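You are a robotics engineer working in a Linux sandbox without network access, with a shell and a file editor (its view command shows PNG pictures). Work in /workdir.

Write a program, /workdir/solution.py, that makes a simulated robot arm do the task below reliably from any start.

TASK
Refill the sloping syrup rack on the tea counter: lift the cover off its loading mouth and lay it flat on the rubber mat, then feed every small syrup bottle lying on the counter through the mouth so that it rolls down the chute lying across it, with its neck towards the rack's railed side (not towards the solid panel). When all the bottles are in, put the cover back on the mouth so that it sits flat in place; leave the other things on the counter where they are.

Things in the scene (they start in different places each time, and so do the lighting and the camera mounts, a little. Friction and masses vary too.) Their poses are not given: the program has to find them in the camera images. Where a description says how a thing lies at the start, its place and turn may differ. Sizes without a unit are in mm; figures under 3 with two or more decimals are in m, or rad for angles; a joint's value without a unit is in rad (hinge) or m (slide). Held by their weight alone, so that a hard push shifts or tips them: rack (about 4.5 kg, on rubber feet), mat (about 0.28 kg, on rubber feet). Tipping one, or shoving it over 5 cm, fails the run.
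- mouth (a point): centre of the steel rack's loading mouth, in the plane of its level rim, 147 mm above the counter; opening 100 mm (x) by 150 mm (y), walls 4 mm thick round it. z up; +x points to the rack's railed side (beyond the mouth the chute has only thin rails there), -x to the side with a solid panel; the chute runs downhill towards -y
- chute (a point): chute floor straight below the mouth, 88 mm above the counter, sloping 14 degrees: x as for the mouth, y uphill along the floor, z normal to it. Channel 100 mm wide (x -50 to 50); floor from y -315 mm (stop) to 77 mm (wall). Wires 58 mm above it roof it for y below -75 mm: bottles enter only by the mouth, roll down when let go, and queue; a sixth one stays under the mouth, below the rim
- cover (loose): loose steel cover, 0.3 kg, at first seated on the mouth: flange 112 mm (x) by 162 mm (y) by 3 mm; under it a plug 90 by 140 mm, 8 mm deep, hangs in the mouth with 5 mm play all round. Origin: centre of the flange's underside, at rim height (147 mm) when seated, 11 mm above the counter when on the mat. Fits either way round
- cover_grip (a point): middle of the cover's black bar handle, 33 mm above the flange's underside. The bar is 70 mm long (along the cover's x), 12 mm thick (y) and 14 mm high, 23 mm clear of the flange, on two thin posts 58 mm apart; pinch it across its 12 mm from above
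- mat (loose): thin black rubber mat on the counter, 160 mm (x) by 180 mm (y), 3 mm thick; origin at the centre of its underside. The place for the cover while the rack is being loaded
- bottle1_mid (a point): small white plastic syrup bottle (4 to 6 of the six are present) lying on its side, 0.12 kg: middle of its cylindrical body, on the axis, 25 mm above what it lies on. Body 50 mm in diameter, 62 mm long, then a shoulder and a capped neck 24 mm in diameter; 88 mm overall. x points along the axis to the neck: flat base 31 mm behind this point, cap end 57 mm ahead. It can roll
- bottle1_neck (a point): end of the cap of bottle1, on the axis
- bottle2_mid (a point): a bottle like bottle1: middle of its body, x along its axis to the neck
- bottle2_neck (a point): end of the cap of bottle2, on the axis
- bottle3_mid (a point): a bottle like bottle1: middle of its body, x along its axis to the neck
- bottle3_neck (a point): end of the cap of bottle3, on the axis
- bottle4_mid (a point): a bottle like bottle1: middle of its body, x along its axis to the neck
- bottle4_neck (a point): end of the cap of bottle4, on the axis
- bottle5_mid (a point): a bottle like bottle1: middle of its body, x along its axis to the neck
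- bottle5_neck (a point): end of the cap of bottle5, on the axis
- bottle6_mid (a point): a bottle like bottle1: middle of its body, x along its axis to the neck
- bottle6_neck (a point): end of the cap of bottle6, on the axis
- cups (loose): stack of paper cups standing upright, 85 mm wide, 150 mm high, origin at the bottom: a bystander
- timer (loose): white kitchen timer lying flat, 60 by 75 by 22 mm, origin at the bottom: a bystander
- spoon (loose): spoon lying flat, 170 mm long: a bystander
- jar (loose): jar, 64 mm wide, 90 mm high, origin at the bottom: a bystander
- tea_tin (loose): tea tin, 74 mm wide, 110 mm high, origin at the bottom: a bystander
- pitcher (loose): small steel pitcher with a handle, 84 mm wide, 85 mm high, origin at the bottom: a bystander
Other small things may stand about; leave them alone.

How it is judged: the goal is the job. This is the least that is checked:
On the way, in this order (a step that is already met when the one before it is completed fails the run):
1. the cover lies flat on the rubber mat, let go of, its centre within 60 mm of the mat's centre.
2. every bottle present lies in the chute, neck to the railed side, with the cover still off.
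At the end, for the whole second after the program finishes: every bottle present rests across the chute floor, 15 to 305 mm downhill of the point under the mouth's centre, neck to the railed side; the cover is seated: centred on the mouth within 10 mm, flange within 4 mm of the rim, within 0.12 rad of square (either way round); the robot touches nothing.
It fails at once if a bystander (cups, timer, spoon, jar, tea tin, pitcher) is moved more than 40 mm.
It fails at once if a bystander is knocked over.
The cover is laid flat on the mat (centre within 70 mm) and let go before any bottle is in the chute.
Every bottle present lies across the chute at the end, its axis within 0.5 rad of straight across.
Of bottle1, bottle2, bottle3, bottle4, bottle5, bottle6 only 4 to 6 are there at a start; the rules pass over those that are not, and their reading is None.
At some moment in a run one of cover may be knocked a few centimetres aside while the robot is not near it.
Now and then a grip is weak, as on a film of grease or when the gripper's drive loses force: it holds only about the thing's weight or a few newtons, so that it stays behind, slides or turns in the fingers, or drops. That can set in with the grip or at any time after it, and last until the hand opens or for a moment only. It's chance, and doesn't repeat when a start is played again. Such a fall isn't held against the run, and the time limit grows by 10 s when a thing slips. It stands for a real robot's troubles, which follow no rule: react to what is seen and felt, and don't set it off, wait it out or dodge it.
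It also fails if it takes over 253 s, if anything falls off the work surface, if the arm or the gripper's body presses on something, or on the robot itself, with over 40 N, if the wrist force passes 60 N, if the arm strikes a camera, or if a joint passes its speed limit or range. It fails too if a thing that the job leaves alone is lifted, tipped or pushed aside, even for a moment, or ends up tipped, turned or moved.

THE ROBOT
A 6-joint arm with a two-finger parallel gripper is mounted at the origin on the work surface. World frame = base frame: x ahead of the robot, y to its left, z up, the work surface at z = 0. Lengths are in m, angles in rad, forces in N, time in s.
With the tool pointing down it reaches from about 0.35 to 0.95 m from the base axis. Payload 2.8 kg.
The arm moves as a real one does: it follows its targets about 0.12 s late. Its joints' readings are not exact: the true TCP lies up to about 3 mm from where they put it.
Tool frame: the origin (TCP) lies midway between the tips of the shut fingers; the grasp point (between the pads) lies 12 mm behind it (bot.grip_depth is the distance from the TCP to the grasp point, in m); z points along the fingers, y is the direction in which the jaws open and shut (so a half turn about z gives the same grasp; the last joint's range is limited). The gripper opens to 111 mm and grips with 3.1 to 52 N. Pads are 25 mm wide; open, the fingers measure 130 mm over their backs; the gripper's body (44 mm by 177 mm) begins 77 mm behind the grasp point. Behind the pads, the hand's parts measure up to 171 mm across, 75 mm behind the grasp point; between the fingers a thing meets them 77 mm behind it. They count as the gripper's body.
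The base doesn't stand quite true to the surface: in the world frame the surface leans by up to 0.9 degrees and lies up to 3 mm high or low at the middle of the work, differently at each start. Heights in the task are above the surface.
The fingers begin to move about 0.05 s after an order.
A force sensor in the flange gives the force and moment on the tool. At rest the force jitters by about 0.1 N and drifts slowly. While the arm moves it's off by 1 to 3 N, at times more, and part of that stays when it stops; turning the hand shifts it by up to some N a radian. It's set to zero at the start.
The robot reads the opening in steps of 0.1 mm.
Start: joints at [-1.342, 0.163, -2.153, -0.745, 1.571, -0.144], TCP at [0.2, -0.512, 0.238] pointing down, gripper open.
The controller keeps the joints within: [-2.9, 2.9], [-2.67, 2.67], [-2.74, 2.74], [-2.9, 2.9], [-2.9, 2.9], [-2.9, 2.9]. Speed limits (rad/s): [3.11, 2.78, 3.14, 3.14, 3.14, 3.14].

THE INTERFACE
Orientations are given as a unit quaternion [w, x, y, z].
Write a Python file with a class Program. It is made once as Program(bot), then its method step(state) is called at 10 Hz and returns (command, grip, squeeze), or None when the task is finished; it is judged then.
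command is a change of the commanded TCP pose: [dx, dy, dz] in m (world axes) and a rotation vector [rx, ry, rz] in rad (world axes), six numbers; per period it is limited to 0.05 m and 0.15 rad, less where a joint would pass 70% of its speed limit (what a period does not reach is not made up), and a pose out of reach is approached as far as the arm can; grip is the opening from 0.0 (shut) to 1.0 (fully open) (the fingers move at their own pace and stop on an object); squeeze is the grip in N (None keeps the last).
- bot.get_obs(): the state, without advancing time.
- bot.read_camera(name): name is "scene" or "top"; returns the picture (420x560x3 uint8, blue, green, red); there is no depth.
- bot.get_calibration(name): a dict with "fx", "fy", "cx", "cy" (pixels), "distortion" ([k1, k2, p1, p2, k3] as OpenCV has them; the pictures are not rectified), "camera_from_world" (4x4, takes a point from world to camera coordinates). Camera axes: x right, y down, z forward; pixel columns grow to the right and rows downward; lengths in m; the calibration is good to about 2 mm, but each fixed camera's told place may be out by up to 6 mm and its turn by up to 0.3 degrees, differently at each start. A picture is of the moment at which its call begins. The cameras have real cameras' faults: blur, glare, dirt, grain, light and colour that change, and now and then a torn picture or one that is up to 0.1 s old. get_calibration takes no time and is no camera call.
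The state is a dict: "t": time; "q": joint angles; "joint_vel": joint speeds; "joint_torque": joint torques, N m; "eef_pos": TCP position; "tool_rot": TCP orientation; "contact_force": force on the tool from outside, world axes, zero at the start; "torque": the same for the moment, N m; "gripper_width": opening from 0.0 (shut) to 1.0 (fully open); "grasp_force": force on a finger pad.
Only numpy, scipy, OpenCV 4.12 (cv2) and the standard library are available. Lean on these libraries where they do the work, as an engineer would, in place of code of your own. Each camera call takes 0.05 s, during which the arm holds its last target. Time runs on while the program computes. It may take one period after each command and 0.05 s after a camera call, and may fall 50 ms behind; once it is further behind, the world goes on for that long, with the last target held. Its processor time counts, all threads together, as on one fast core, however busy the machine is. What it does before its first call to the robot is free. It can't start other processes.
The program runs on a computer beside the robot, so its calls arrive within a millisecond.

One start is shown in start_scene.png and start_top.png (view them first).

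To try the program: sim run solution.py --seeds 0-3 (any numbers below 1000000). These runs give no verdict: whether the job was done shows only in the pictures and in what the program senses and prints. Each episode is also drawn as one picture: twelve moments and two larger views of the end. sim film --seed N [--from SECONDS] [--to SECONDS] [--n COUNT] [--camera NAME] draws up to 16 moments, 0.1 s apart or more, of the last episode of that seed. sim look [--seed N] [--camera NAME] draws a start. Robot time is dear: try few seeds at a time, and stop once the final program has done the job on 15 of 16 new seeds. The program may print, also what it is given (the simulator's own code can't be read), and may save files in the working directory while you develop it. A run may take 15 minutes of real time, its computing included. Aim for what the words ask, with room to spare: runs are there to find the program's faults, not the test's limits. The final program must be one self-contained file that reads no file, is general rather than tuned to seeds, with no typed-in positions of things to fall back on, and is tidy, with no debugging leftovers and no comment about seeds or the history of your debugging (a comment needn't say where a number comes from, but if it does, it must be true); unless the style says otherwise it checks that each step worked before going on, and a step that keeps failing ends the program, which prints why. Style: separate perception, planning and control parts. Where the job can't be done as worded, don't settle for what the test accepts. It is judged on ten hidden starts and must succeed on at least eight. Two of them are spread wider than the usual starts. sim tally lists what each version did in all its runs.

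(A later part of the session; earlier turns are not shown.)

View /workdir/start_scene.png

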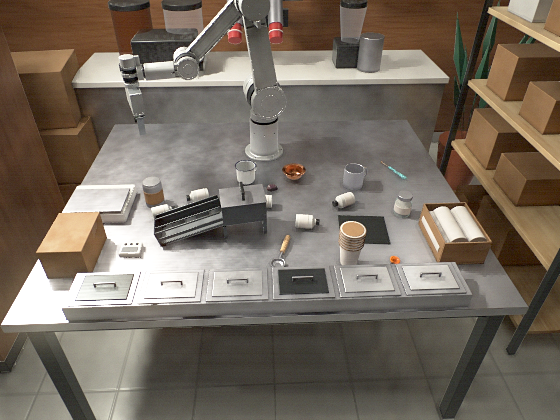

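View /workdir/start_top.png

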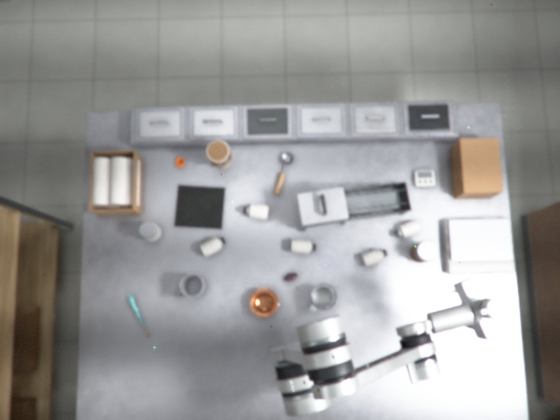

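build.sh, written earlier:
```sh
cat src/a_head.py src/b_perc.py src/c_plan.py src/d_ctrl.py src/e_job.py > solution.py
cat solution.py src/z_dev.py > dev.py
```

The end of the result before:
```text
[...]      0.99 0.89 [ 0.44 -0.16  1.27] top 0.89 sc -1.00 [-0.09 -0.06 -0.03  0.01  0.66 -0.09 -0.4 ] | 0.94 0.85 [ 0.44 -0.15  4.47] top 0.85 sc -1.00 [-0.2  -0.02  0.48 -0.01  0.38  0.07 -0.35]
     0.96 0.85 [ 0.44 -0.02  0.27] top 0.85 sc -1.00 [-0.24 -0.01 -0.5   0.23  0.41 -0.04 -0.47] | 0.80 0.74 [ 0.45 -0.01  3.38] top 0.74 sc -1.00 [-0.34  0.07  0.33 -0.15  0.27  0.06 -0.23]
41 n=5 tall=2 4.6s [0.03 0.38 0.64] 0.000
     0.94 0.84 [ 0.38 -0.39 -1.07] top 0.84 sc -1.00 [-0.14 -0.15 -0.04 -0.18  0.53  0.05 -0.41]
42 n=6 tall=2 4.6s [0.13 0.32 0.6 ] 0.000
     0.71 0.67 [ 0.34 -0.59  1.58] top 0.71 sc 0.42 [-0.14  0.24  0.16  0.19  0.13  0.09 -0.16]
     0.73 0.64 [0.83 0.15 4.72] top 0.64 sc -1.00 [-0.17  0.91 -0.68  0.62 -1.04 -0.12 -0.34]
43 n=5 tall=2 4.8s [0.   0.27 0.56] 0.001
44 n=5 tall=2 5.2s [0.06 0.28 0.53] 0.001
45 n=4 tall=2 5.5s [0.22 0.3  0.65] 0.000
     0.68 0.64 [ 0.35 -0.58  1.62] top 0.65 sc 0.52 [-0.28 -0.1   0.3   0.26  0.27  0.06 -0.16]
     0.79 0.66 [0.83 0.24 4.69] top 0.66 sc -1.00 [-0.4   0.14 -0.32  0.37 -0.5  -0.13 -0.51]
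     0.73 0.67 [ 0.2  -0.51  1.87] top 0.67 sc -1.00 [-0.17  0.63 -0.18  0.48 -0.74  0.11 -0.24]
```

```bash
cd /workdir && wc -l src/* && cat src/a_head.py src/b_perc.py | head -520
```

```bash
cd /workdir && cat src/a_head.py src/b_perc.py | tail -n +521
```

```bash
cd /workdir && cat src/c_plan.py src/d_ctrl.py
```

```bash
cd /workdir && cat src/e_job.py; cat src/z_dev.py; cat build.sh
```

```bash
cd /workdir && cat p6.py p7.py p9.py p11.py rl.py; sim tally; ls data | head -100
```

```text
   68 src/a_head.py
  686 src/b_perc.py
   31 src/c0.py
  305 src/c_plan.py
  122 src/d_ctrl.py
  415 src/e_job.py
   63 src/t2.py
   47 src/z_dev.py
 1737 total
"""Refill the syrup rack: cover onto the mat, bottles through the mouth, cover back on.

Perception  fits rendered models of the things to the two camera pictures.
Planning    chooses grasps and routes that keep clear of everything else.
Control     moves the arm, slowly and with a force guard wherever it may touch.
Job         strings these together and checks every step.

The cameras' told poses are too coarse for the play in the mouth, so the robot measures the
open mouth by touch and corrects the cameras to agree with it.

Lengths are in m, angles in rad, forces in N. A planar pose is (x, y, yaw).
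"""
from copy import copy
from itertools import product
from typing import NamedTuple

import cv2
import numpy as np
from scipy.ndimage import map_coordinates, maximum_filter
from scipy.optimize import least_squares
from scipy.spatial.transform import Rotation

cv2.setNumThreads(1)

# The things
RIM_Z, WALL = 0.147, 0.004
MOUTH_HALF = np.array([0.050, 0.075])
CHUTE_Z, CHUTE_SLOPE, CHUTE_END = 0.088, np.radians(14), -0.315
FLANGE_HALF, FLANGE_THICKNESS, PLUG_DEPTH = np.array([0.056, 0.081]), 0.003, 0.008
BAR_Z, BAR_WIDTH = 0.033, 0.012
MAT_HALF, MAT_THICKNESS = np.array([0.080, 0.090]), 0.003
BOTTLE_R, BOTTLE_BASE, BOTTLE_TIP = 0.025, -0.031, 0.057
BOTTLE_CENTRE = (BOTTLE_BASE + BOTTLE_TIP) / 2
CUPS_HEIGHT, TIN_HEIGHT = 0.150, 0.110
FEWEST_BOTTLES, MOST_BOTTLES = 4, 6

# The robot
PERIOD = 0.1
GRIP_DEPTH, MAX_OPENING = 0.012, 0.111
FINGER_WIDTH, FINGER_THICKNESS = 0.025, 0.0095
BODY_HALF, BODY_BEHIND_TCP, SENSOR_BEHIND_TCP = np.array([0.022, 0.0885]), 0.087, 0.20
SHOULDER_Z, SIDE_OFFSET, UPPER_ARM, FOREARM, WRIST_LINK, TOOL_LENGTH = 0.2974, 0.0791, 0.4162, 0.3506, 0.2192, 0.2319
WORK_AREA = (0.2, -0.62, 0.88, 0.62)  # x0, y0, x1, y1: where things are looked for

UP = np.array([0.0, 0.0, 1.0])


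class Failure(Exception):
    """A step keeps failing; the message says which and why."""


def wrap(angle, period=2 * np.pi):
    return (angle + period / 2) % period - period / 2


def turn(yaw):
    c, s = np.cos(yaw), np.sin(yaw)
    return np.array([[c, -s, 0], [s, c, 0], [0, 0, 1]])


def heading(yaw):
    return np.array([np.cos(yaw), np.sin(yaw), 0])


def apart(a, b):
    return np.hypot(a[0] - b[0], a[1] - b[1])


# ----------------------------------------------------------------------------- perception

class Model:
    """Convex parts and their shadows, painted in the order in which they are added.

    Every face has a vector of weights over a few appearance channels. A picture of the thing
    is taken to be some mix of those channels, so a fit does not depend on the lighting.
    """

    def __init__(self, by_depth=False):
        self.by_depth = by_depth
        self.corners, self.normals, self.weights, self.tones = [], [], [], []
        self.shadows = {}

    def face(self, corners, normal, weights, tone):
        """tone: rough brightness against the counter, for the coarse search."""
        self.corners.append(np.array(corners, float))
        self.normals.append(np.array(normal, float))
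        self.weights.append(weights)
        self.tones.append(tone)

    def shadow(self, name, boxes, ground):
        """The shadows that some convex sets of points cast on the plane z = ground."""
        for points in boxes:
            self.shadows[len(self.corners)] = points, ground
            self.face(np.tile([0, 0, ground], (4, 1)), (0, 0, 1), {name: 1}, -0.3)

    def box(self, name, lo, hi, tone, place=lambda p: p, plain=False):
        """Its top has a channel of its own unless the box is plain."""
        for axis in range(3):
            for side, bound in ((-1, lo), (1, hi)):
                a, b = (axis + 1) % 3, (axis + 2) % 3
                corners = np.zeros((4, 3))
                corners[:, axis] = bound[axis]
                corners[:, a] = lo[a], hi[a], hi[a], lo[a]
                corners[:, b] = lo[b], lo[b], hi[b], hi[b]
                normal = place(side * np.eye(3)[axis]) - place(np.zeros(3))
                self.face(place(corners), normal, {name if plain else (name, axis == 2): 1}, tone)

    def lathe(self, name, profile, tone, shaded=False, place=lambda p: p):
        """A surface of revolution about x, from a list of (x, radius) in the order of rising x.

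        A shaded one has channels for the parts of its normal, and for a shadow over one half.
        """
        rings = revolve(profile)
        for (x0, r0), (x1, r1), a, b in zip(profile, profile[1:], rings, rings[1:]):
            for i in range(len(a) - 1):
                outward = RING[i] + RING[i + 1]
                normal = outward / np.linalg.norm(outward) * (x1 - x0) + [r0 - r1, 0, 0]
                normal = place(normal / np.linalg.norm(normal)) - place(np.zeros(3))
                weights = {name: 1}
                if shaded:
                    weights.update({(name, k): normal[k] for k in range(3)})
                    weights[name, "half"] = np.sign(x0 + x1) / 2
                self.face(place(np.array([a[i], a[i + 1], b[i + 1], b[i]])), normal, weights, tone)

    def finish(self):
        self.corners, self.normals = np.array(self.corners), np.array(self.normals)
        self.channels = list(dict.fromkeys(k for w in self.weights for k in w))
        self.table = np.array([[w.get(k, 0) for k in self.channels] for w in self.weights], np.float32)
        self.tones = np.array(self.tones, np.float32)[:, None]
        self.solid = np.array([i not in self.shadows for i in range(len(self.corners))])
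        return self


RING = np.array([(0, np.cos(a), np.sin(a)) for a in np.linspace(0, 2 * np.pi, 17)])


def revolve(profile):
    return np.array([RING * radius + [x, 0, 0] for x, radius in profile])


def box_corners(lo, hi):
    return np.array(list(product(*zip(lo, hi))), float)


def on_chute(points):
    """From the chute's frame to the rack's, whose origin is on the counter below the mouth."""
    return Rotation.from_euler("x", CHUTE_SLOPE).apply(points) + [0, 0, CHUTE_Z]


def add_cover(model, z):
    fx, fy = FLANGE_HALF
    bar = (-0.035, -0.006, z + BAR_Z - 0.007), (0.035, 0.006, z + BAR_Z + 0.007)
    posts = [((x - 0.003, -0.003, z + 0.003), (x + 0.003, 0.003, z + BAR_Z)) for x in (-0.029, 0.029)]
    model.box("flange", (-fx, -fy, z), (fx, fy, z + FLANGE_THICKNESS), 0.1, plain=True)
    model.shadow("shadow", [box_corners(*b) for b in posts + [bar]], z + 0.003)
    for part in posts + [bar]:
        model.box("bar", *part, -0.6, plain=True)
    return model


def rack_model(covered):
    m = Model()
    end, start = CHUTE_END, -0.070
    hopper = (-0.054, -0.079, 0.066), (0.054, 0.079, RIM_Z)
    chute = on_chute(box_corners((-0.055, end, -0.006), (0.055, start, 0.050)))
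    m.shadow("rack shadow", [box_corners(*hopper), chute], 0)
    m.box("floor", (-0.050, end, -0.006), (0.050, 0.070, 0), -0.5, on_chute)
    m.box("stop", (-0.053, end - 0.002, -0.006), (0.053, end + 0.002, 0.055), -1, on_chute)
    m.box("panel", (-0.055, end, -0.006), (-0.051, start, 0.055), -1, on_chute)
    for low, high in ((0, 0.020), (0.038, 0.050)):
        m.box("rail", (0.051, end, low), (0.055, start, high), -1, on_chute)
    for x in (-0.025, 0.025):
        m.box("wire", (x - 0.0015, end, 0.059), (x + 0.0015, start, 0.062), -1, on_chute)
    for x, y in product((-0.050, 0.050), (-0.073, 0.073)):
        m.box("leg", (x - 0.005, y - 0.005, 0), (x + 0.005, y + 0.005, 0.066), -0.8)
    m.box("hopper", *hopper, -0.8)
    return (add_cover(m, RIM_Z) if covered else m).finish()


def bottle_model():
    m = Model(by_depth=True)
    body = [(BOTTLE_BASE, 0), *((x, BOTTLE_R) for x in (BOTTLE_BASE, 0, 0.031)), (0.036, 0.017), (0.044, 0.010)]
    cap = [(0.044, 0.012), (BOTTLE_TIP - 0.001, 0.012), (BOTTLE_TIP - 0.001, 0)]
    m.shadow("shadow", [revolve(p).reshape(-1, 3) for p in (body, cap)], -BOTTLE_R)
    m.lathe("body", body, 0.3, shaded=True)
    m.lathe("cap", cap, -0.6)
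    return m.finish()


def mat_model():
    m = Model()
    m.box("mat", (*-MAT_HALF, 0), (*MAT_HALF, MAT_THICKNESS), -1)
    return m.finish()


def round_model(profile):
    """An upright round thing, from a list of (z, radius)."""
    m = Model()
    m.lathe("round", profile, 1, place=lambda p: np.roll(p, -1, axis=-1))
    return m.finish()


RACK, OPEN_RACK, COVER = rack_model(covered=True), rack_model(covered=False), add_cover(Model(), 0).finish()
BOTTLE, MAT = bottle_model(), mat_model()
TIN_LABEL, CUPS_TOP = round_model([(0.020, 0.037), (0.072, 0.037)]), round_model([(0.142, 0.036), (0.142, 0)])


class Placed(NamedTuple):
    """A model somewhere in the world. slant: how far its shadow falls in x and y per unit of height."""
    model: Model
    origin: np.ndarray
    rotation: np.ndarray
    slant: np.ndarray = np.zeros(2)

    @property
    def corners(self):
        return self.model.corners @ self.rotation.T + self.origin


def level(model, pose, z, slant=np.zeros(2)):
    return Placed(model, np.r_[pose[:2], z], turn(pose[2]), slant)


class Camera:
    """A fixed camera. Its told place is corrected once the true place of the rack is known."""

    def __init__(self, calibration, blur):
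        c = calibration
        self.focal, self.centre = np.array([c["fx"], c["fy"]]), np.array([c["cx"], c["cy"]])
        self.matrix = np.array([[c["fx"], 0, c["cx"]], [0, c["fy"], c["cy"]], [0, 0, 1]])
        self.distortion = np.array(c["distortion"], float)
        pose = np.array(c["camera_from_world"])
        self.rotation = pose[:3, :3]
        self.position = -self.rotation.T @ pose[:3, 3]
        self.blur = blur
        self.colour = self.grey = None

    def take(self, frames):
        """A trimmed mean of several frames removes torn pictures and most of the grain."""
        frames = np.array(frames, np.float32)
        picture = (frames.sum(axis=0) - frames.max(axis=0) - frames.min(axis=0)) / (len(frames) - 2)
        self.colour = cv2.undistort(picture, self.matrix, self.distortion)
        self.grey = self.colour.mean(axis=2)

    def in_warmth(self):
        """The same view, with tan things bright and grey things dark."""
        view = copy(self)
        warmth = (self.colour[..., 2] - self.colour[..., 0]) / (self.grey + 20)
        view.grey = 100 + 100 * np.clip(warmth, -0.2, 0.8)
        return view

    def project(self, points):
        p = (points - self.position) @ self.rotation.T
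        return p[..., :2] / p[..., 2:] * self.focal + self.centre

    def window(self, points, margin):
        """The part of the picture around some points: (left, top, right, bottom)."""
        pixels = self.project(points.reshape(-1, 3))
        size = self.grey.shape[::-1]
        lo = np.clip(pixels.min(axis=0) - margin, 0, np.subtract(size, 2)).astype(int)
        hi = np.clip(pixels.max(axis=0) + margin + 1, lo + 2, size).astype(int)
        return (*lo, *hi)

    def render(self, thing, window, table, zoom=4):
        """Paint a thing into a window: one layer for each column of the table of face values."""
        model, (left, top, right, bottom) = thing.model, window

        def fixed_point(points):
            return np.round(((self.project(points) - (left, top) + 0.5) * zoom - 0.5) * 16).astype(np.int32)

        corners = thing.corners
        towards = self.position - corners.mean(axis=1)
        order = np.flatnonzero(np.einsum("ij,ij->i", model.normals @ thing.rotation.T, towards) > 0)
        if model.by_depth:
            order = order[np.lexsort((-np.linalg.norm(towards[order], axis=1), model.solid[order]))]
        outlines = list(fixed_point(corners))
        for i, (points, ground) in model.shadows.items():
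            fall = np.outer(points[:, 2] - ground, np.r_[thing.slant, -1])
            outlines[i] = cv2.convexHull(fixed_point(points @ thing.rotation.T + thing.origin + fall))
        ids = np.zeros(((bottom - top) * zoom, (right - left) * zoom), np.uint8)
        for i in order:
            cv2.fillConvexPoly(ids, outlines[i], int(i) + 1, cv2.LINE_8, 4)
        lookup = np.zeros((table.shape[1], 256), np.float32)
        lookup[:, 1:len(table) + 1] = table.T
        return [cv2.resize(cv2.LUT(ids, row), (right - left, bottom - top), interpolation=cv2.INTER_AREA)
                for row in lookup]

    def silhouette(self, thing, margin, window=None):
        window = window or (0, 0, *self.grey.shape[::-1])
        mask = self.render(thing, window, thing.model.solid[:, None], zoom=1)[0]
        return cv2.dilate(mask, disc(margin)) > 0


def disc(radius):
    return cv2.getStructuringElement(cv2.MORPH_ELLIPSE, (2 * radius + 1, 2 * radius + 1))


def smooth(image, sigma):
    return cv2.GaussianBlur(image, (0, 0), sigma, borderType=cv2.BORDER_REPLICATE)


BAND = (0.8, 2.5)  # pixels
SLANTS = [reach * heading(a)[:2] for reach in (0.45, 0.9) for a in np.arange(8) * np.pi / 4]


def detail(image, fine, coarse):
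    """Band pass: keeps the outlines, drops grain, glare and soft shadows."""
    return smooth(image, fine) - smooth(image, coarse)


class Match:
    """Compares one camera's picture with a model at places near a first guess.

    hidden: pixels to leave out. backdrop: known things behind the model.
    """

    def __init__(self, camera, guess, hidden=None, backdrop=(), margin=4, zoom=4):
        self.camera, self.zoom = camera, zoom
        self.window = left, top, right, bottom = camera.window(guess.corners, margin + 5)
        self.mask = camera.silhouette(guess, margin, self.window)
        total = self.mask.sum()
        if hidden is not None:
            self.mask &= ~hidden[top:bottom, left:right]
        self.visible = self.mask.sum() / max(total, 1)
        layers = [a for thing in backdrop for a in camera.render(thing, self.window, thing.model.table, zoom)]
        self.backdrop = [a for a in layers if a[self.mask].sum() > 10]
        grey = camera.grey[top:bottom, left:right]
        self.brightness = np.median(grey) + 1
        self.seen = detail(grey, *BAND)[self.mask].astype(float)
        self.norm = np.linalg.norm(self.explain(self.backdrop)[1] if self.backdrop else self.seen) + 1e-6
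        self.mix = {}

    def explain(self, layers):
        """The mix of the layers that comes nearest to the picture, and what it leaves over."""
        band = np.hypot(BAND, self.camera.blur)
        basis = np.array([detail(a, *band)[self.mask] for a in layers], float)
        mix = np.linalg.solve(basis @ basis.T + 3e-3 * np.eye(len(basis)), basis @ self.seen)
        return mix, self.seen - mix @ basis

    def residual(self, thing):
        """What the thing leaves unexplained, as a share of what the backdrop alone leaves.

        The mix is kept, in units of the brightness round the thing.
        """
        table = np.c_[thing.model.table, thing.model.solid] if self.backdrop else thing.model.table
        layers = self.camera.render(thing, self.window, table, self.zoom)
        if self.backdrop:
            uncovered = 1 - layers.pop()
            layers += [a * uncovered for a in self.backdrop]
        mix, left_over = self.explain(layers)
        self.mix = dict(zip(thing.model.channels, mix / self.brightness))
        return left_over / self.norm

    def score(self, thing):
        return 1 - np.sum(self.residual(thing) ** 2)

    def best_slant(self, thing):
        """Which way the thing's shadow falls here: different lights rule in different places."""
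        def score(slant):
            return self.score(thing._replace(slant=slant)) - (self.mix["shadow"] > 0)

        return max([thing.slant, *SLANTS], key=score)


def minimise(residual, start, steps, rounds=6):
    """Least squares with central differences over steps that are wide enough for a pixel grid."""
    start, steps = np.array(start, float), np.array(steps, float)

    def scaled(u):
        return residual(start + u * steps)

    def jacobian(u):
        return np.array([(scaled(u + e) - scaled(u - e)) / 2 for e in np.eye(len(u))]).T

    found = least_squares(scaled, np.zeros(len(start)), jacobian, x_scale=4.0, max_nfev=rounds, ftol=3e-3)
    return start + found.x * steps


class Fit(NamedTuple):
    pose: np.ndarray
    score: float
    mix: dict


def fit_level(camera, model, pose, z, slant, backdrop=()):
    """Refine the planar pose of a thing at a known height. The score runs from 0 to 1."""
    size = np.abs(model.corners[..., :2]).max()
    steps = np.array([0.0015, 0.0015, 0.002 / size])
    for _ in range(3):
        match = Match(camera, level(model, pose, z), backdrop=backdrop)
        guess, pose = pose, minimise(lambda p: match.residual(level(model, p, z, slant)), pose, steps)
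        if np.all(np.abs(pose - guess) < 2 * steps):
            break
    score = match.score(level(model, pose, z, slant))
    return Fit(pose, score, match.mix)


def find_slant(cameras, racks):
    """The direction of the main light, from the outline of the rack's shadow in both pictures."""
    views = []
    for camera, rack in zip(cameras, racks):
        left, top, right, bottom = window = camera.window(rack.corners, 45)
        seen = detail(np.log(camera.grey[top:bottom, left:right] + 20), 1.2, 4)
        outside = ~camera.silhouette(rack, 5, window)
        views.append((camera, rack, window, outside, np.clip(seen, -0.04, 0.04)[outside]))
    table = np.array([["rack shadow" in w] for w in RACK.weights], np.float32)

    def score(slant):
        agreement, energy = 0, 1
        for camera, rack, window, outside, seen in views:
            shadow = detail(camera.render(rack._replace(slant=slant), window, table, 1)[0], 1.5, 4)[outside]
            agreement, energy = agreement - shadow @ seen, energy + shadow @ shadow
        return agreement / np.sqrt(energy)

    best = np.zeros(2)
    for step, count in ((0.15, 8), (0.05, 2)):
        best = max((best + step * np.array(k) for k in product(range(-count, count + 1), repeat=2)), key=score)
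    return best


def search(camera, model, z, slant, yaws, bounds, count, cell=0.004, coarse=0.012, hidden=None, plausible=None):
    """Coarse search by template matching in a bird's-eye view. Returns planar poses, best first.

    bounds: (x0, y0, x1, y1) of the model's origin. The template is the model in its rough tones,
    or, given a test of which mixes are plausible, the best mix of its channels.
    """
    middle = np.array([(bounds[0] + bounds[2]) / 2, (bounds[1] + bounds[3]) / 2])
    half = int((np.linalg.norm(model.corners[..., :2], axis=-1).max() + 0.02) / cell)
    height = z + np.mean(model.corners[..., 2].max(axis=1))

    def grid(xs, ys):
        points = np.stack(np.broadcast_arrays(xs[:, None], ys[None, :], height), axis=-1)
        return camera.project(points).astype(np.float32)

    xs = bounds[0] + cell * np.arange(-half, int((bounds[2] - bounds[0]) / cell) + half + 1)
    ys = bounds[1] + cell * np.arange(-half, int((bounds[3] - bounds[1]) / cell) + half + 1)
    band = (0.003 / cell, coarse / cell)
    view = detail(cv2.remap(np.log(camera.grey + 20), grid(xs, ys), None, cv2.INTER_LINEAR), *band)
    if hidden is not None:
        view *= 1 - cv2.remap(hidden.astype(np.float32), grid(xs, ys), None, cv2.INTER_LINEAR)
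    offsets = cell * np.arange(-half, half + 1)
    patch = grid(middle[0] + offsets, middle[1] + offsets)
    corner = np.floor(patch.min(axis=(0, 1)))
    window = (*corner.astype(int), *np.ceil(patch.max(axis=(0, 1)) + 1).astype(int))
    table = np.c_[model.solid, model.table if plausible else model.tones]
    scores = []
    for yaw in yaws:
        layers = camera.render(level(model, (*middle, yaw), z, slant), window, table, 2)
        body, *layers = (cv2.remap(smooth(a, camera.blur), patch - corner, None, cv2.INTER_LINEAR) for a in layers)
        near = cv2.dilate((body > 0.5).astype(np.float32), np.ones((3, 3)), iterations=int(0.01 / cell + 0.5))
        basis = np.array([detail(a, *band) * near for a in layers])
        dots = np.array([cv2.matchTemplate(view, b, cv2.TM_CCORR) for b in basis])
        gram = np.tensordot(basis, basis, ((1, 2), (1, 2))) + 3e-3 * np.eye(len(basis), dtype=np.float32)
        mix = np.tensordot(np.linalg.inv(gram), dots, 1)
        allowed = plausible(dict(zip(model.channels, mix))) if plausible else mix[0] > 0
        scores.append(allowed * (mix * dots).sum(axis=0) / cv2.matchTemplate(view ** 2 + 3e-4, near, cv2.TM_CCORR))
    best, which = np.max(scores, axis=0), np.argmax(scores, axis=0)
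    peaks = np.argwhere((best == maximum_filter(best, int(0.04 / cell))) & (best > 0))
    peaks = sorted(peaks, key=lambda p: -best[tuple(p)])[:count]
    return [np.array([xs[i + half], ys[j + half], yaws[which[i, j]]]) for i, j in peaks]


def looks_like_bottle(mix):
    """A dark cap on a lighter body, which shows by its round shading or, in glare, by being dull."""
    cap, top = mix["cap"], mix["body"] + mix["body", 2]
    return (cap < -0.1) & (top > 0.75 * cap) & ((mix["body", 2] > -0.25 * cap) | (top < 0.25 * cap))


def looks_like_cover(mix):
    """A dark bar on a lighter plate."""
    return mix["bar"] < mix["flange"] - 0.1


def fit_bottle(camera, pose, z, slant, backdrop, hidden=None):
    """Like fit_level, but the shadow is fitted too."""
    match = Match(camera, level(BOTTLE, pose, z), hidden, backdrop, margin=5)
    slant = match.best_slant(level(BOTTLE, pose, z, slant))
    p = minimise(lambda p: np.r_[match.residual(level(BOTTLE, p[:3], z, p[3:])), 0.1 * (p[3:] - slant)],
                 np.r_[pose, slant], (0.0015, 0.0015, 0.035, 0.08, 0.08))
    score = match.score(level(BOTTLE, p[:3], z, p[3:]))
    return Fit(p[:3], score, match.mix)


class Counter:
    """The plane of the counter, estimated from the places where the robot has felt its height."""

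    def __init__(self, middle):
        self.middle = np.array(middle[:2])
        self.rows, self.values = list(np.diag([1 / 0.004, 1 / 0.009, 1 / 0.009])), [0, 0, 0]
        self.plane, self.is_felt = np.zeros(3), False

    def add(self, place, z, sigma):
        self.rows.append(np.r_[1, place[:2] - self.middle] / sigma)
        self.values.append(z / sigma)
        self.plane = np.linalg.lstsq(np.array(self.rows), np.array(self.values), rcond=None)[0]
        self.is_felt = True

    def z(self, place):
        return self.plane[0] + (np.asarray(place)[..., :2] - self.middle) @ self.plane[1:]


class Cover(NamedTuple):
    pose: np.ndarray
    z: float  # of the flange's underside
    tilt: float
    bar: np.ndarray


class Vision:
    """What the cameras show. Apart from look(), every method works on the last pictures."""

    CLUTTER_CELL = 0.004

    def __init__(self, bot):
        self.bot = bot
        self.top = Camera(bot.get_calibration("top"), blur=1.3)
        self.scene = Camera(bot.get_calibration("scene"), blur=0.45)
        self.slant = np.zeros(2)
        self.rack = self.counter = self.mat = self.clutter = self.bulk = None
        self.clutter_origin = np.array(WORK_AREA[:2])
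```

```text
        self.bottles, self.tall_things = [], []
        self.cover = None  # as last seen off the rack
        self.first_views, self.empty_chute = [], None
        self.seen = []

    def look(self):
        self.top.take([self.bot.read_camera("top") for _ in range(5)])
        self.scene.take([self.bot.read_camera("scene") for _ in range(4)])

    def find_rack(self):
        """Finds the covered rack and brings the two cameras to agree on it. False if it is not seen."""
        yaws = np.arange(-np.pi, np.pi, 0.1)
        guesses = search(self.top, RACK, 0, self.slant, yaws, WORK_AREA, 1, cell=0.008, coarse=0.03)
        if not guesses:
            return False
        above = fit_level(self.top, RACK, guesses[0], 0, self.slant).pose
        match = Match(self.scene, level(RACK, above, 0), margin=8, zoom=1)
        front = max((above + (dx, dy, 0) for dx in np.linspace(-0.03, 0.03, 7) for dy in (-0.01, 0, 0.01)),
                    key=lambda p: match.score(level(RACK, p, 0)))
        front = fit_level(self.scene, RACK, front, 0, self.slant).pose
        self.slant = find_slant((self.top, self.scene), (level(RACK, above, 0), level(RACK, front, 0)))
        fit = fit_level(self.top, RACK, above, 0, self.slant)
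        if fit.score < 0.5:
            return False
        self.first_views = [(copy(self.top), fit.pose), (copy(self.scene), front)]
        rack = fit.pose + (front - fit.pose) * (0.15, 0.5, 0)
        self.counter = Counter(rack)
        self.set_rack(rack)
        return True

    def set_rack(self, rack):
        """Takes this as the rack's true pose, and shifts each camera so that it sees the rack there."""
        self.rack = rack
        z, before = self.counter.z(rack), self.top.position
        for camera, (view, pose) in zip((self.top, self.scene), self.first_views):
            seen = fit_level(view, RACK, pose, z, self.slant).pose
            camera.position = view.position + np.r_[(rack - seen)[:2], 0]
        if self.mat is not None:
            shift = self.top.position - before
            self.mat, self.bottles = self.mat + shift, [bottle + shift for bottle in self.bottles]
            self.tall_things = [thing + np.r_[shift, 0] for thing in self.tall_things]
            self.clutter_origin = self.clutter_origin + shift[:2]

    def placed_rack(self, model=OPEN_RACK):
        return level(model, self.rack, self.counter.z(self.rack), self.slant)

    def behind_tall_things(self):
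        hidden = np.zeros(self.scene.grey.shape, bool)
        for x, y, radius, height in self.tall_things:
            model = round_model([(0, radius), (height, radius), (height, 0)])
            hidden |= self.scene.silhouette(level(model, (x, y, 0), 0), 3)
        return hidden

    def find_mat(self):
        yaws = np.arange(-np.pi / 2, np.pi / 2, 0.1)
        hidden = self.top.silhouette(self.placed_rack(), 0)
        guesses = search(self.top, MAT, 0, self.slant, yaws, WORK_AREA, 2, 0.008, 0.03, hidden)
        fits = [fit_level(self.top, MAT, g + (0, 0, yaw), 0, self.slant) for g in guesses for yaw in (0, np.pi / 2)]
        best = max(fits, key=lambda f: f.score, default=None)
        self.mat = best.pose if best and best.score > 0.6 else None
        return self.mat is not None

    def find_tall_things(self):
        """The two bystanders that reach higher than the hand's body: (x, y, radius, height) each."""
        self.tall_things = []
        for camera, model, height in ((self.top, CUPS_TOP, CUPS_HEIGHT), (self.scene, TIN_LABEL, TIN_HEIGHT)):
            view = camera.in_warmth()
            fits = [fit_level(view, model, guess, 0, self.slant)
                    for guess in search(view, model, 0, self.slant, [0.0], WORK_AREA, 8, 0.006, 0.024)]
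            best = max(fits, key=lambda f: f.score * (f.mix.get("round", 0) > 0.1), default=None)
            if best and best.score > 0.5:
                self.tall_things.append(np.r_[best.pose[:2], 0.044, height])

    def find_clutter(self):
        """Maps of the distance to the outlines that no known thing explains, and to the bulky ones of them."""
        x0, y0, x1, y1 = WORK_AREA
        edges = sum(np.hypot(*np.gradient(smooth(np.log(self.top.colour[..., c] + 20), 1.0))) for c in range(3)) / 3
        outline = edges > 0.028
        for thing in [self.placed_rack(RACK), level(MAT, self.mat, 0)]:
            outline &= ~self.top.silhouette(thing, 5)
        for bottle in self.bottles:
            outline &= ~self.top.silhouette(level(BOTTLE, bottle, BOTTLE_R), 6)
        xs, ys = np.arange(x0, x1, self.CLUTTER_CELL), np.arange(y0, y1, self.CLUTTER_CELL)
        pixels = self.top.project(np.stack(np.broadcast_arrays(xs[:, None], ys[None, :], 0.03), axis=-1))
        taken = cv2.remap(outline.astype(np.uint8), pixels.astype(np.float32), None, cv2.INTER_NEAREST)
        taken = cv2.morphologyEx(taken, cv2.MORPH_OPEN, np.ones((2, 2)))
        taken = cv2.morphologyEx(taken, cv2.MORPH_CLOSE, disc(7))
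        bulky = cv2.morphologyEx(taken, cv2.MORPH_OPEN, disc(6))
        self.clutter, self.bulk = (cv2.distanceTransform(1 - m, cv2.DIST_L2, 5) * self.CLUTTER_CELL
                                   for m in (taken, bulky))

    def backdrop(self):
        return [self.placed_rack(), level(MAT, self.mat, self.counter.z(self.mat))]

    def bottle_middle(self, pose):
        """Allows for a bottle that has come to lie on the mat or on the cover."""
        def on(other, half):
            return np.all(np.abs((pose - other) @ turn(other[2]))[:2] < half)

        z = self.counter.z(pose)
        if self.cover and on(self.cover.pose, FLANGE_HALF):
            z += MAT_THICKNESS + PLUG_DEPTH + FLANGE_THICKNESS
        elif on(self.mat, MAT_HALF):
            z += MAT_THICKNESS
        return np.r_[pose[:2], z + BOTTLE_R]

    def fit_bottle_from_above(self, pose):
        z = self.bottle_middle(pose)[2]
        for _ in range(3):
            fit = fit_bottle(self.top, pose, z, self.slant, self.backdrop())
            if fit.score < 0.45 or apart(fit.pose, pose) < 0.002:
                break
            pose = fit.pose
        return fit if fit.score > 0.6 and looks_like_bottle(fit.mix) else None

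    def bottle_at(self, guess, hidden):
        """Tries a bottle both ways round near a guess. The scene camera has a say where it sees both ends."""
        z, options = self.bottle_middle(guess)[2], []
        in_sight = all(Match(self.scene, level(BOTTLE, guess + (0, 0, yaw), z), hidden, margin=1).visible > 0.93
                       for yaw in (0, np.pi))
        match = Match(self.top, level(BOTTLE, guess, z), None, self.backdrop(), margin=7, zoom=2)

        def promise(pose):
            return match.score(level(BOTTLE, pose, z, self.slant)) + 0.2 * looks_like_bottle(match.mix)

        offsets = np.array(list(product((-0.008, -0.003, 0.002, 0.007, 0.012), (-0.004, 0, 0.004), (0,))))
        for yaw in (0, np.pi):
            above = self.fit_bottle_from_above(max(guess + offsets @ turn(guess[2]).T + (0, 0, yaw), key=promise))
            if above:
                score, darkness = above.score, -above.mix["cap"]
                front = None
                if in_sight:
                    front = fit_bottle(self.scene, above.pose, z, self.slant, self.backdrop(), hidden)
                    score += 0.3 * (front.score * (front.mix["cap"] < front.mix["body"] or front.mix["cap"] < -0.1)
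                                    - 0.55)
                options.append((score + 0.25 * darkness, score, above.pose, above, front))
        self.seen.append((guess, sorted(options,key=lambda o:-o[0])))
        _, score, pose, *_ = max(options, key=lambda o: o[0], default=(0, 0, None))
        return pose if score > 0.72 else None

    def track_bottles(self):
        """Refreshes the poses of the bottles that still lie where they lay, and forgets the others."""
        fits = [(self.fit_bottle_from_above(pose), pose) for pose in self.bottles]
        self.bottles = [fit.pose for fit, pose in fits
                        if fit and apart(fit.pose, pose) < 0.006 and abs(fit.pose[2] - pose[2]) < 0.15]

    def find_bottles(self):
        """Searches the counter for bottles beyond the known ones."""
        rack = self.placed_rack(RACK)
        hidden = self.scene.silhouette(rack, 2) | self.behind_tall_things()
        yaws = np.arange(-np.pi, np.pi, np.pi / 12)
        for guess in search(self.top, BOTTLE, BOTTLE_R, self.slant, yaws, WORK_AREA, 14,
                            hidden=self.top.silhouette(rack, 0), plausible=looks_like_bottle):
            local = rack.rotation.T @ (np.r_[guess[:2], 0] - rack.origin)
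            in_rack = abs(local[0]) < 0.068 and CHUTE_END - 0.015 < local[1] < 0.09
            in_tall_thing = any(apart(guess, thing) < thing[2] + 0.008 for thing in self.tall_things)
            if not in_rack and not in_tall_thing and all(apart(guess, b) > 0.042 for b in self.bottles):
                pose = self.bottle_at(guess, hidden)
                if pose is not None and all(apart(pose, b) > 0.042 for b in self.bottles):
                    self.bottles.append(pose)

    def neck_in_hand(self, middle, yaw):
        """Takes new scene pictures of a bottle held up. Returns the fit's score each way round."""
        view = copy(self.scene)
        view.take([self.bot.read_camera("scene") for _ in range(3)])
        out = []
        for flip in (0, 1):
            pose = np.r_[middle[:2] + 0.007 * flip * heading(yaw)[:2], yaw + np.pi * flip]
            out.append(fit_level(view, BOTTLE, pose, middle[2], self.slant))
        self.held_view = view
        return out

    def chute_brightness(self):
        """For each place in the queue: the brightness at a bottle's base end, middle and cap, from above."""
        rack = self.placed_rack()
        ys = CHUTE_END + BOTTLE_R * (1 + 2 * np.arange(MOST_BOTTLES))
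        points = on_chute([(x, y, 0.04) for y in ys for x in (-0.030, 0, 0.036)]) @ rack.rotation.T + rack.origin
        left, top, right, bottom = self.top.window(rack.corners, 60)
        picture = smooth(self.top.grey, 1.0) / np.median(self.top.grey[top:bottom, left:right])
        return map_coordinates(picture, self.top.project(points).T[::-1], order=1).reshape(-1, 3)

    def remember_empty_chute(self):
        self.empty_chute = self.chute_brightness()

    def read_chute(self):
        """Returns how many bottles queue in the chute, and how many of them seem to lie the wrong way round."""
        base, middle, cap = (self.chute_brightness() - self.empty_chute).T
        queued = np.cumprod(middle > 0.15 * self.empty_chute[:, 1] + 0.03) > 0
        return int(queued.sum()), int(np.sum(queued & (cap > base + 0.2 * middle)))

    def cover_is_unmoved(self):
        cover = self.cover
        fit = fit_level(self.top, COVER, cover.pose, cover.z, self.slant, self.backdrop())
        return fit.score > 0.55 and looks_like_cover(fit.mix) and apart(fit.pose, cover.pose) < 0.006

    def find_cover(self, near, radius):
        """Looks for the cover on the counter and on the rack, within a radius of a place."""
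        bounds = (near[0] - radius, near[1] - radius, near[0] + radius, near[1] + radius)
        yaws = np.arange(-np.pi / 2, np.pi / 2, 0.13)
        backdrop = self.backdrop()
        heights = [self.counter.z(near) + MAT_THICKNESS + PLUG_DEPTH]
        if apart(near, self.rack) < radius + 0.1:
            heights.append(self.counter.z(self.rack) + RIM_Z)
        guesses = []
        for z in heights:
            for guess in search(self.top, COVER, z, self.slant, yaws, bounds, 4, plausible=looks_like_cover):
                above = fit_level(self.top, COVER, guess, z, self.slant, backdrop)
                if looks_like_cover(above.mix):
                    guesses.append((above.score, above.pose, z))
        fits = [self.fit_cover(pose, z, backdrop) for _, pose, z in sorted(guesses, key=lambda g: -g[0])[:3]]
        score, cover = max(fits, key=lambda f: f[0], default=(0, None))
        self.last = fits
        return cover if score > 0.3 else None

    def fit_cover(self, pose, z, backdrop):
        """Fits the cover's place, height and tilt in both pictures at once. Returns the score and the Cover."""
        def placed(p, slant):
            return Placed(COVER, p[:3], Rotation.from_rotvec([p[3], p[4], 0]).as_matrix() @ turn(p[5]), slant)

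        def residual(p):
            return np.concatenate([m.residual(placed(p, slant)) for m in matches] + [0.7 * p[3:5]])

        p, slant = np.r_[pose[:2], z, 0, 0, pose[2]], self.slant
        for _ in range(2):
            matches = [Match(self.top, placed(p, slant), None, backdrop),
                       Match(self.scene, placed(p, slant), self.behind_tall_things(), backdrop)]
            matches = [m for m in matches if m.visible > 0.3]
            slant = matches[0].best_slant(placed(p, slant))
            p = minimise(residual, p, (0.0015, 0.0015, 0.002, 0.03, 0.03, 0.025))
        cover = placed(p, slant)
        score = np.mean([m.score(cover) * looks_like_cover(m.mix) for m in matches])
        return score, Cover(p[[0, 1, 5]], p[2], np.hypot(p[3], p[4]), cover.origin + BAR_Z * cover.rotation[:, 2])
```

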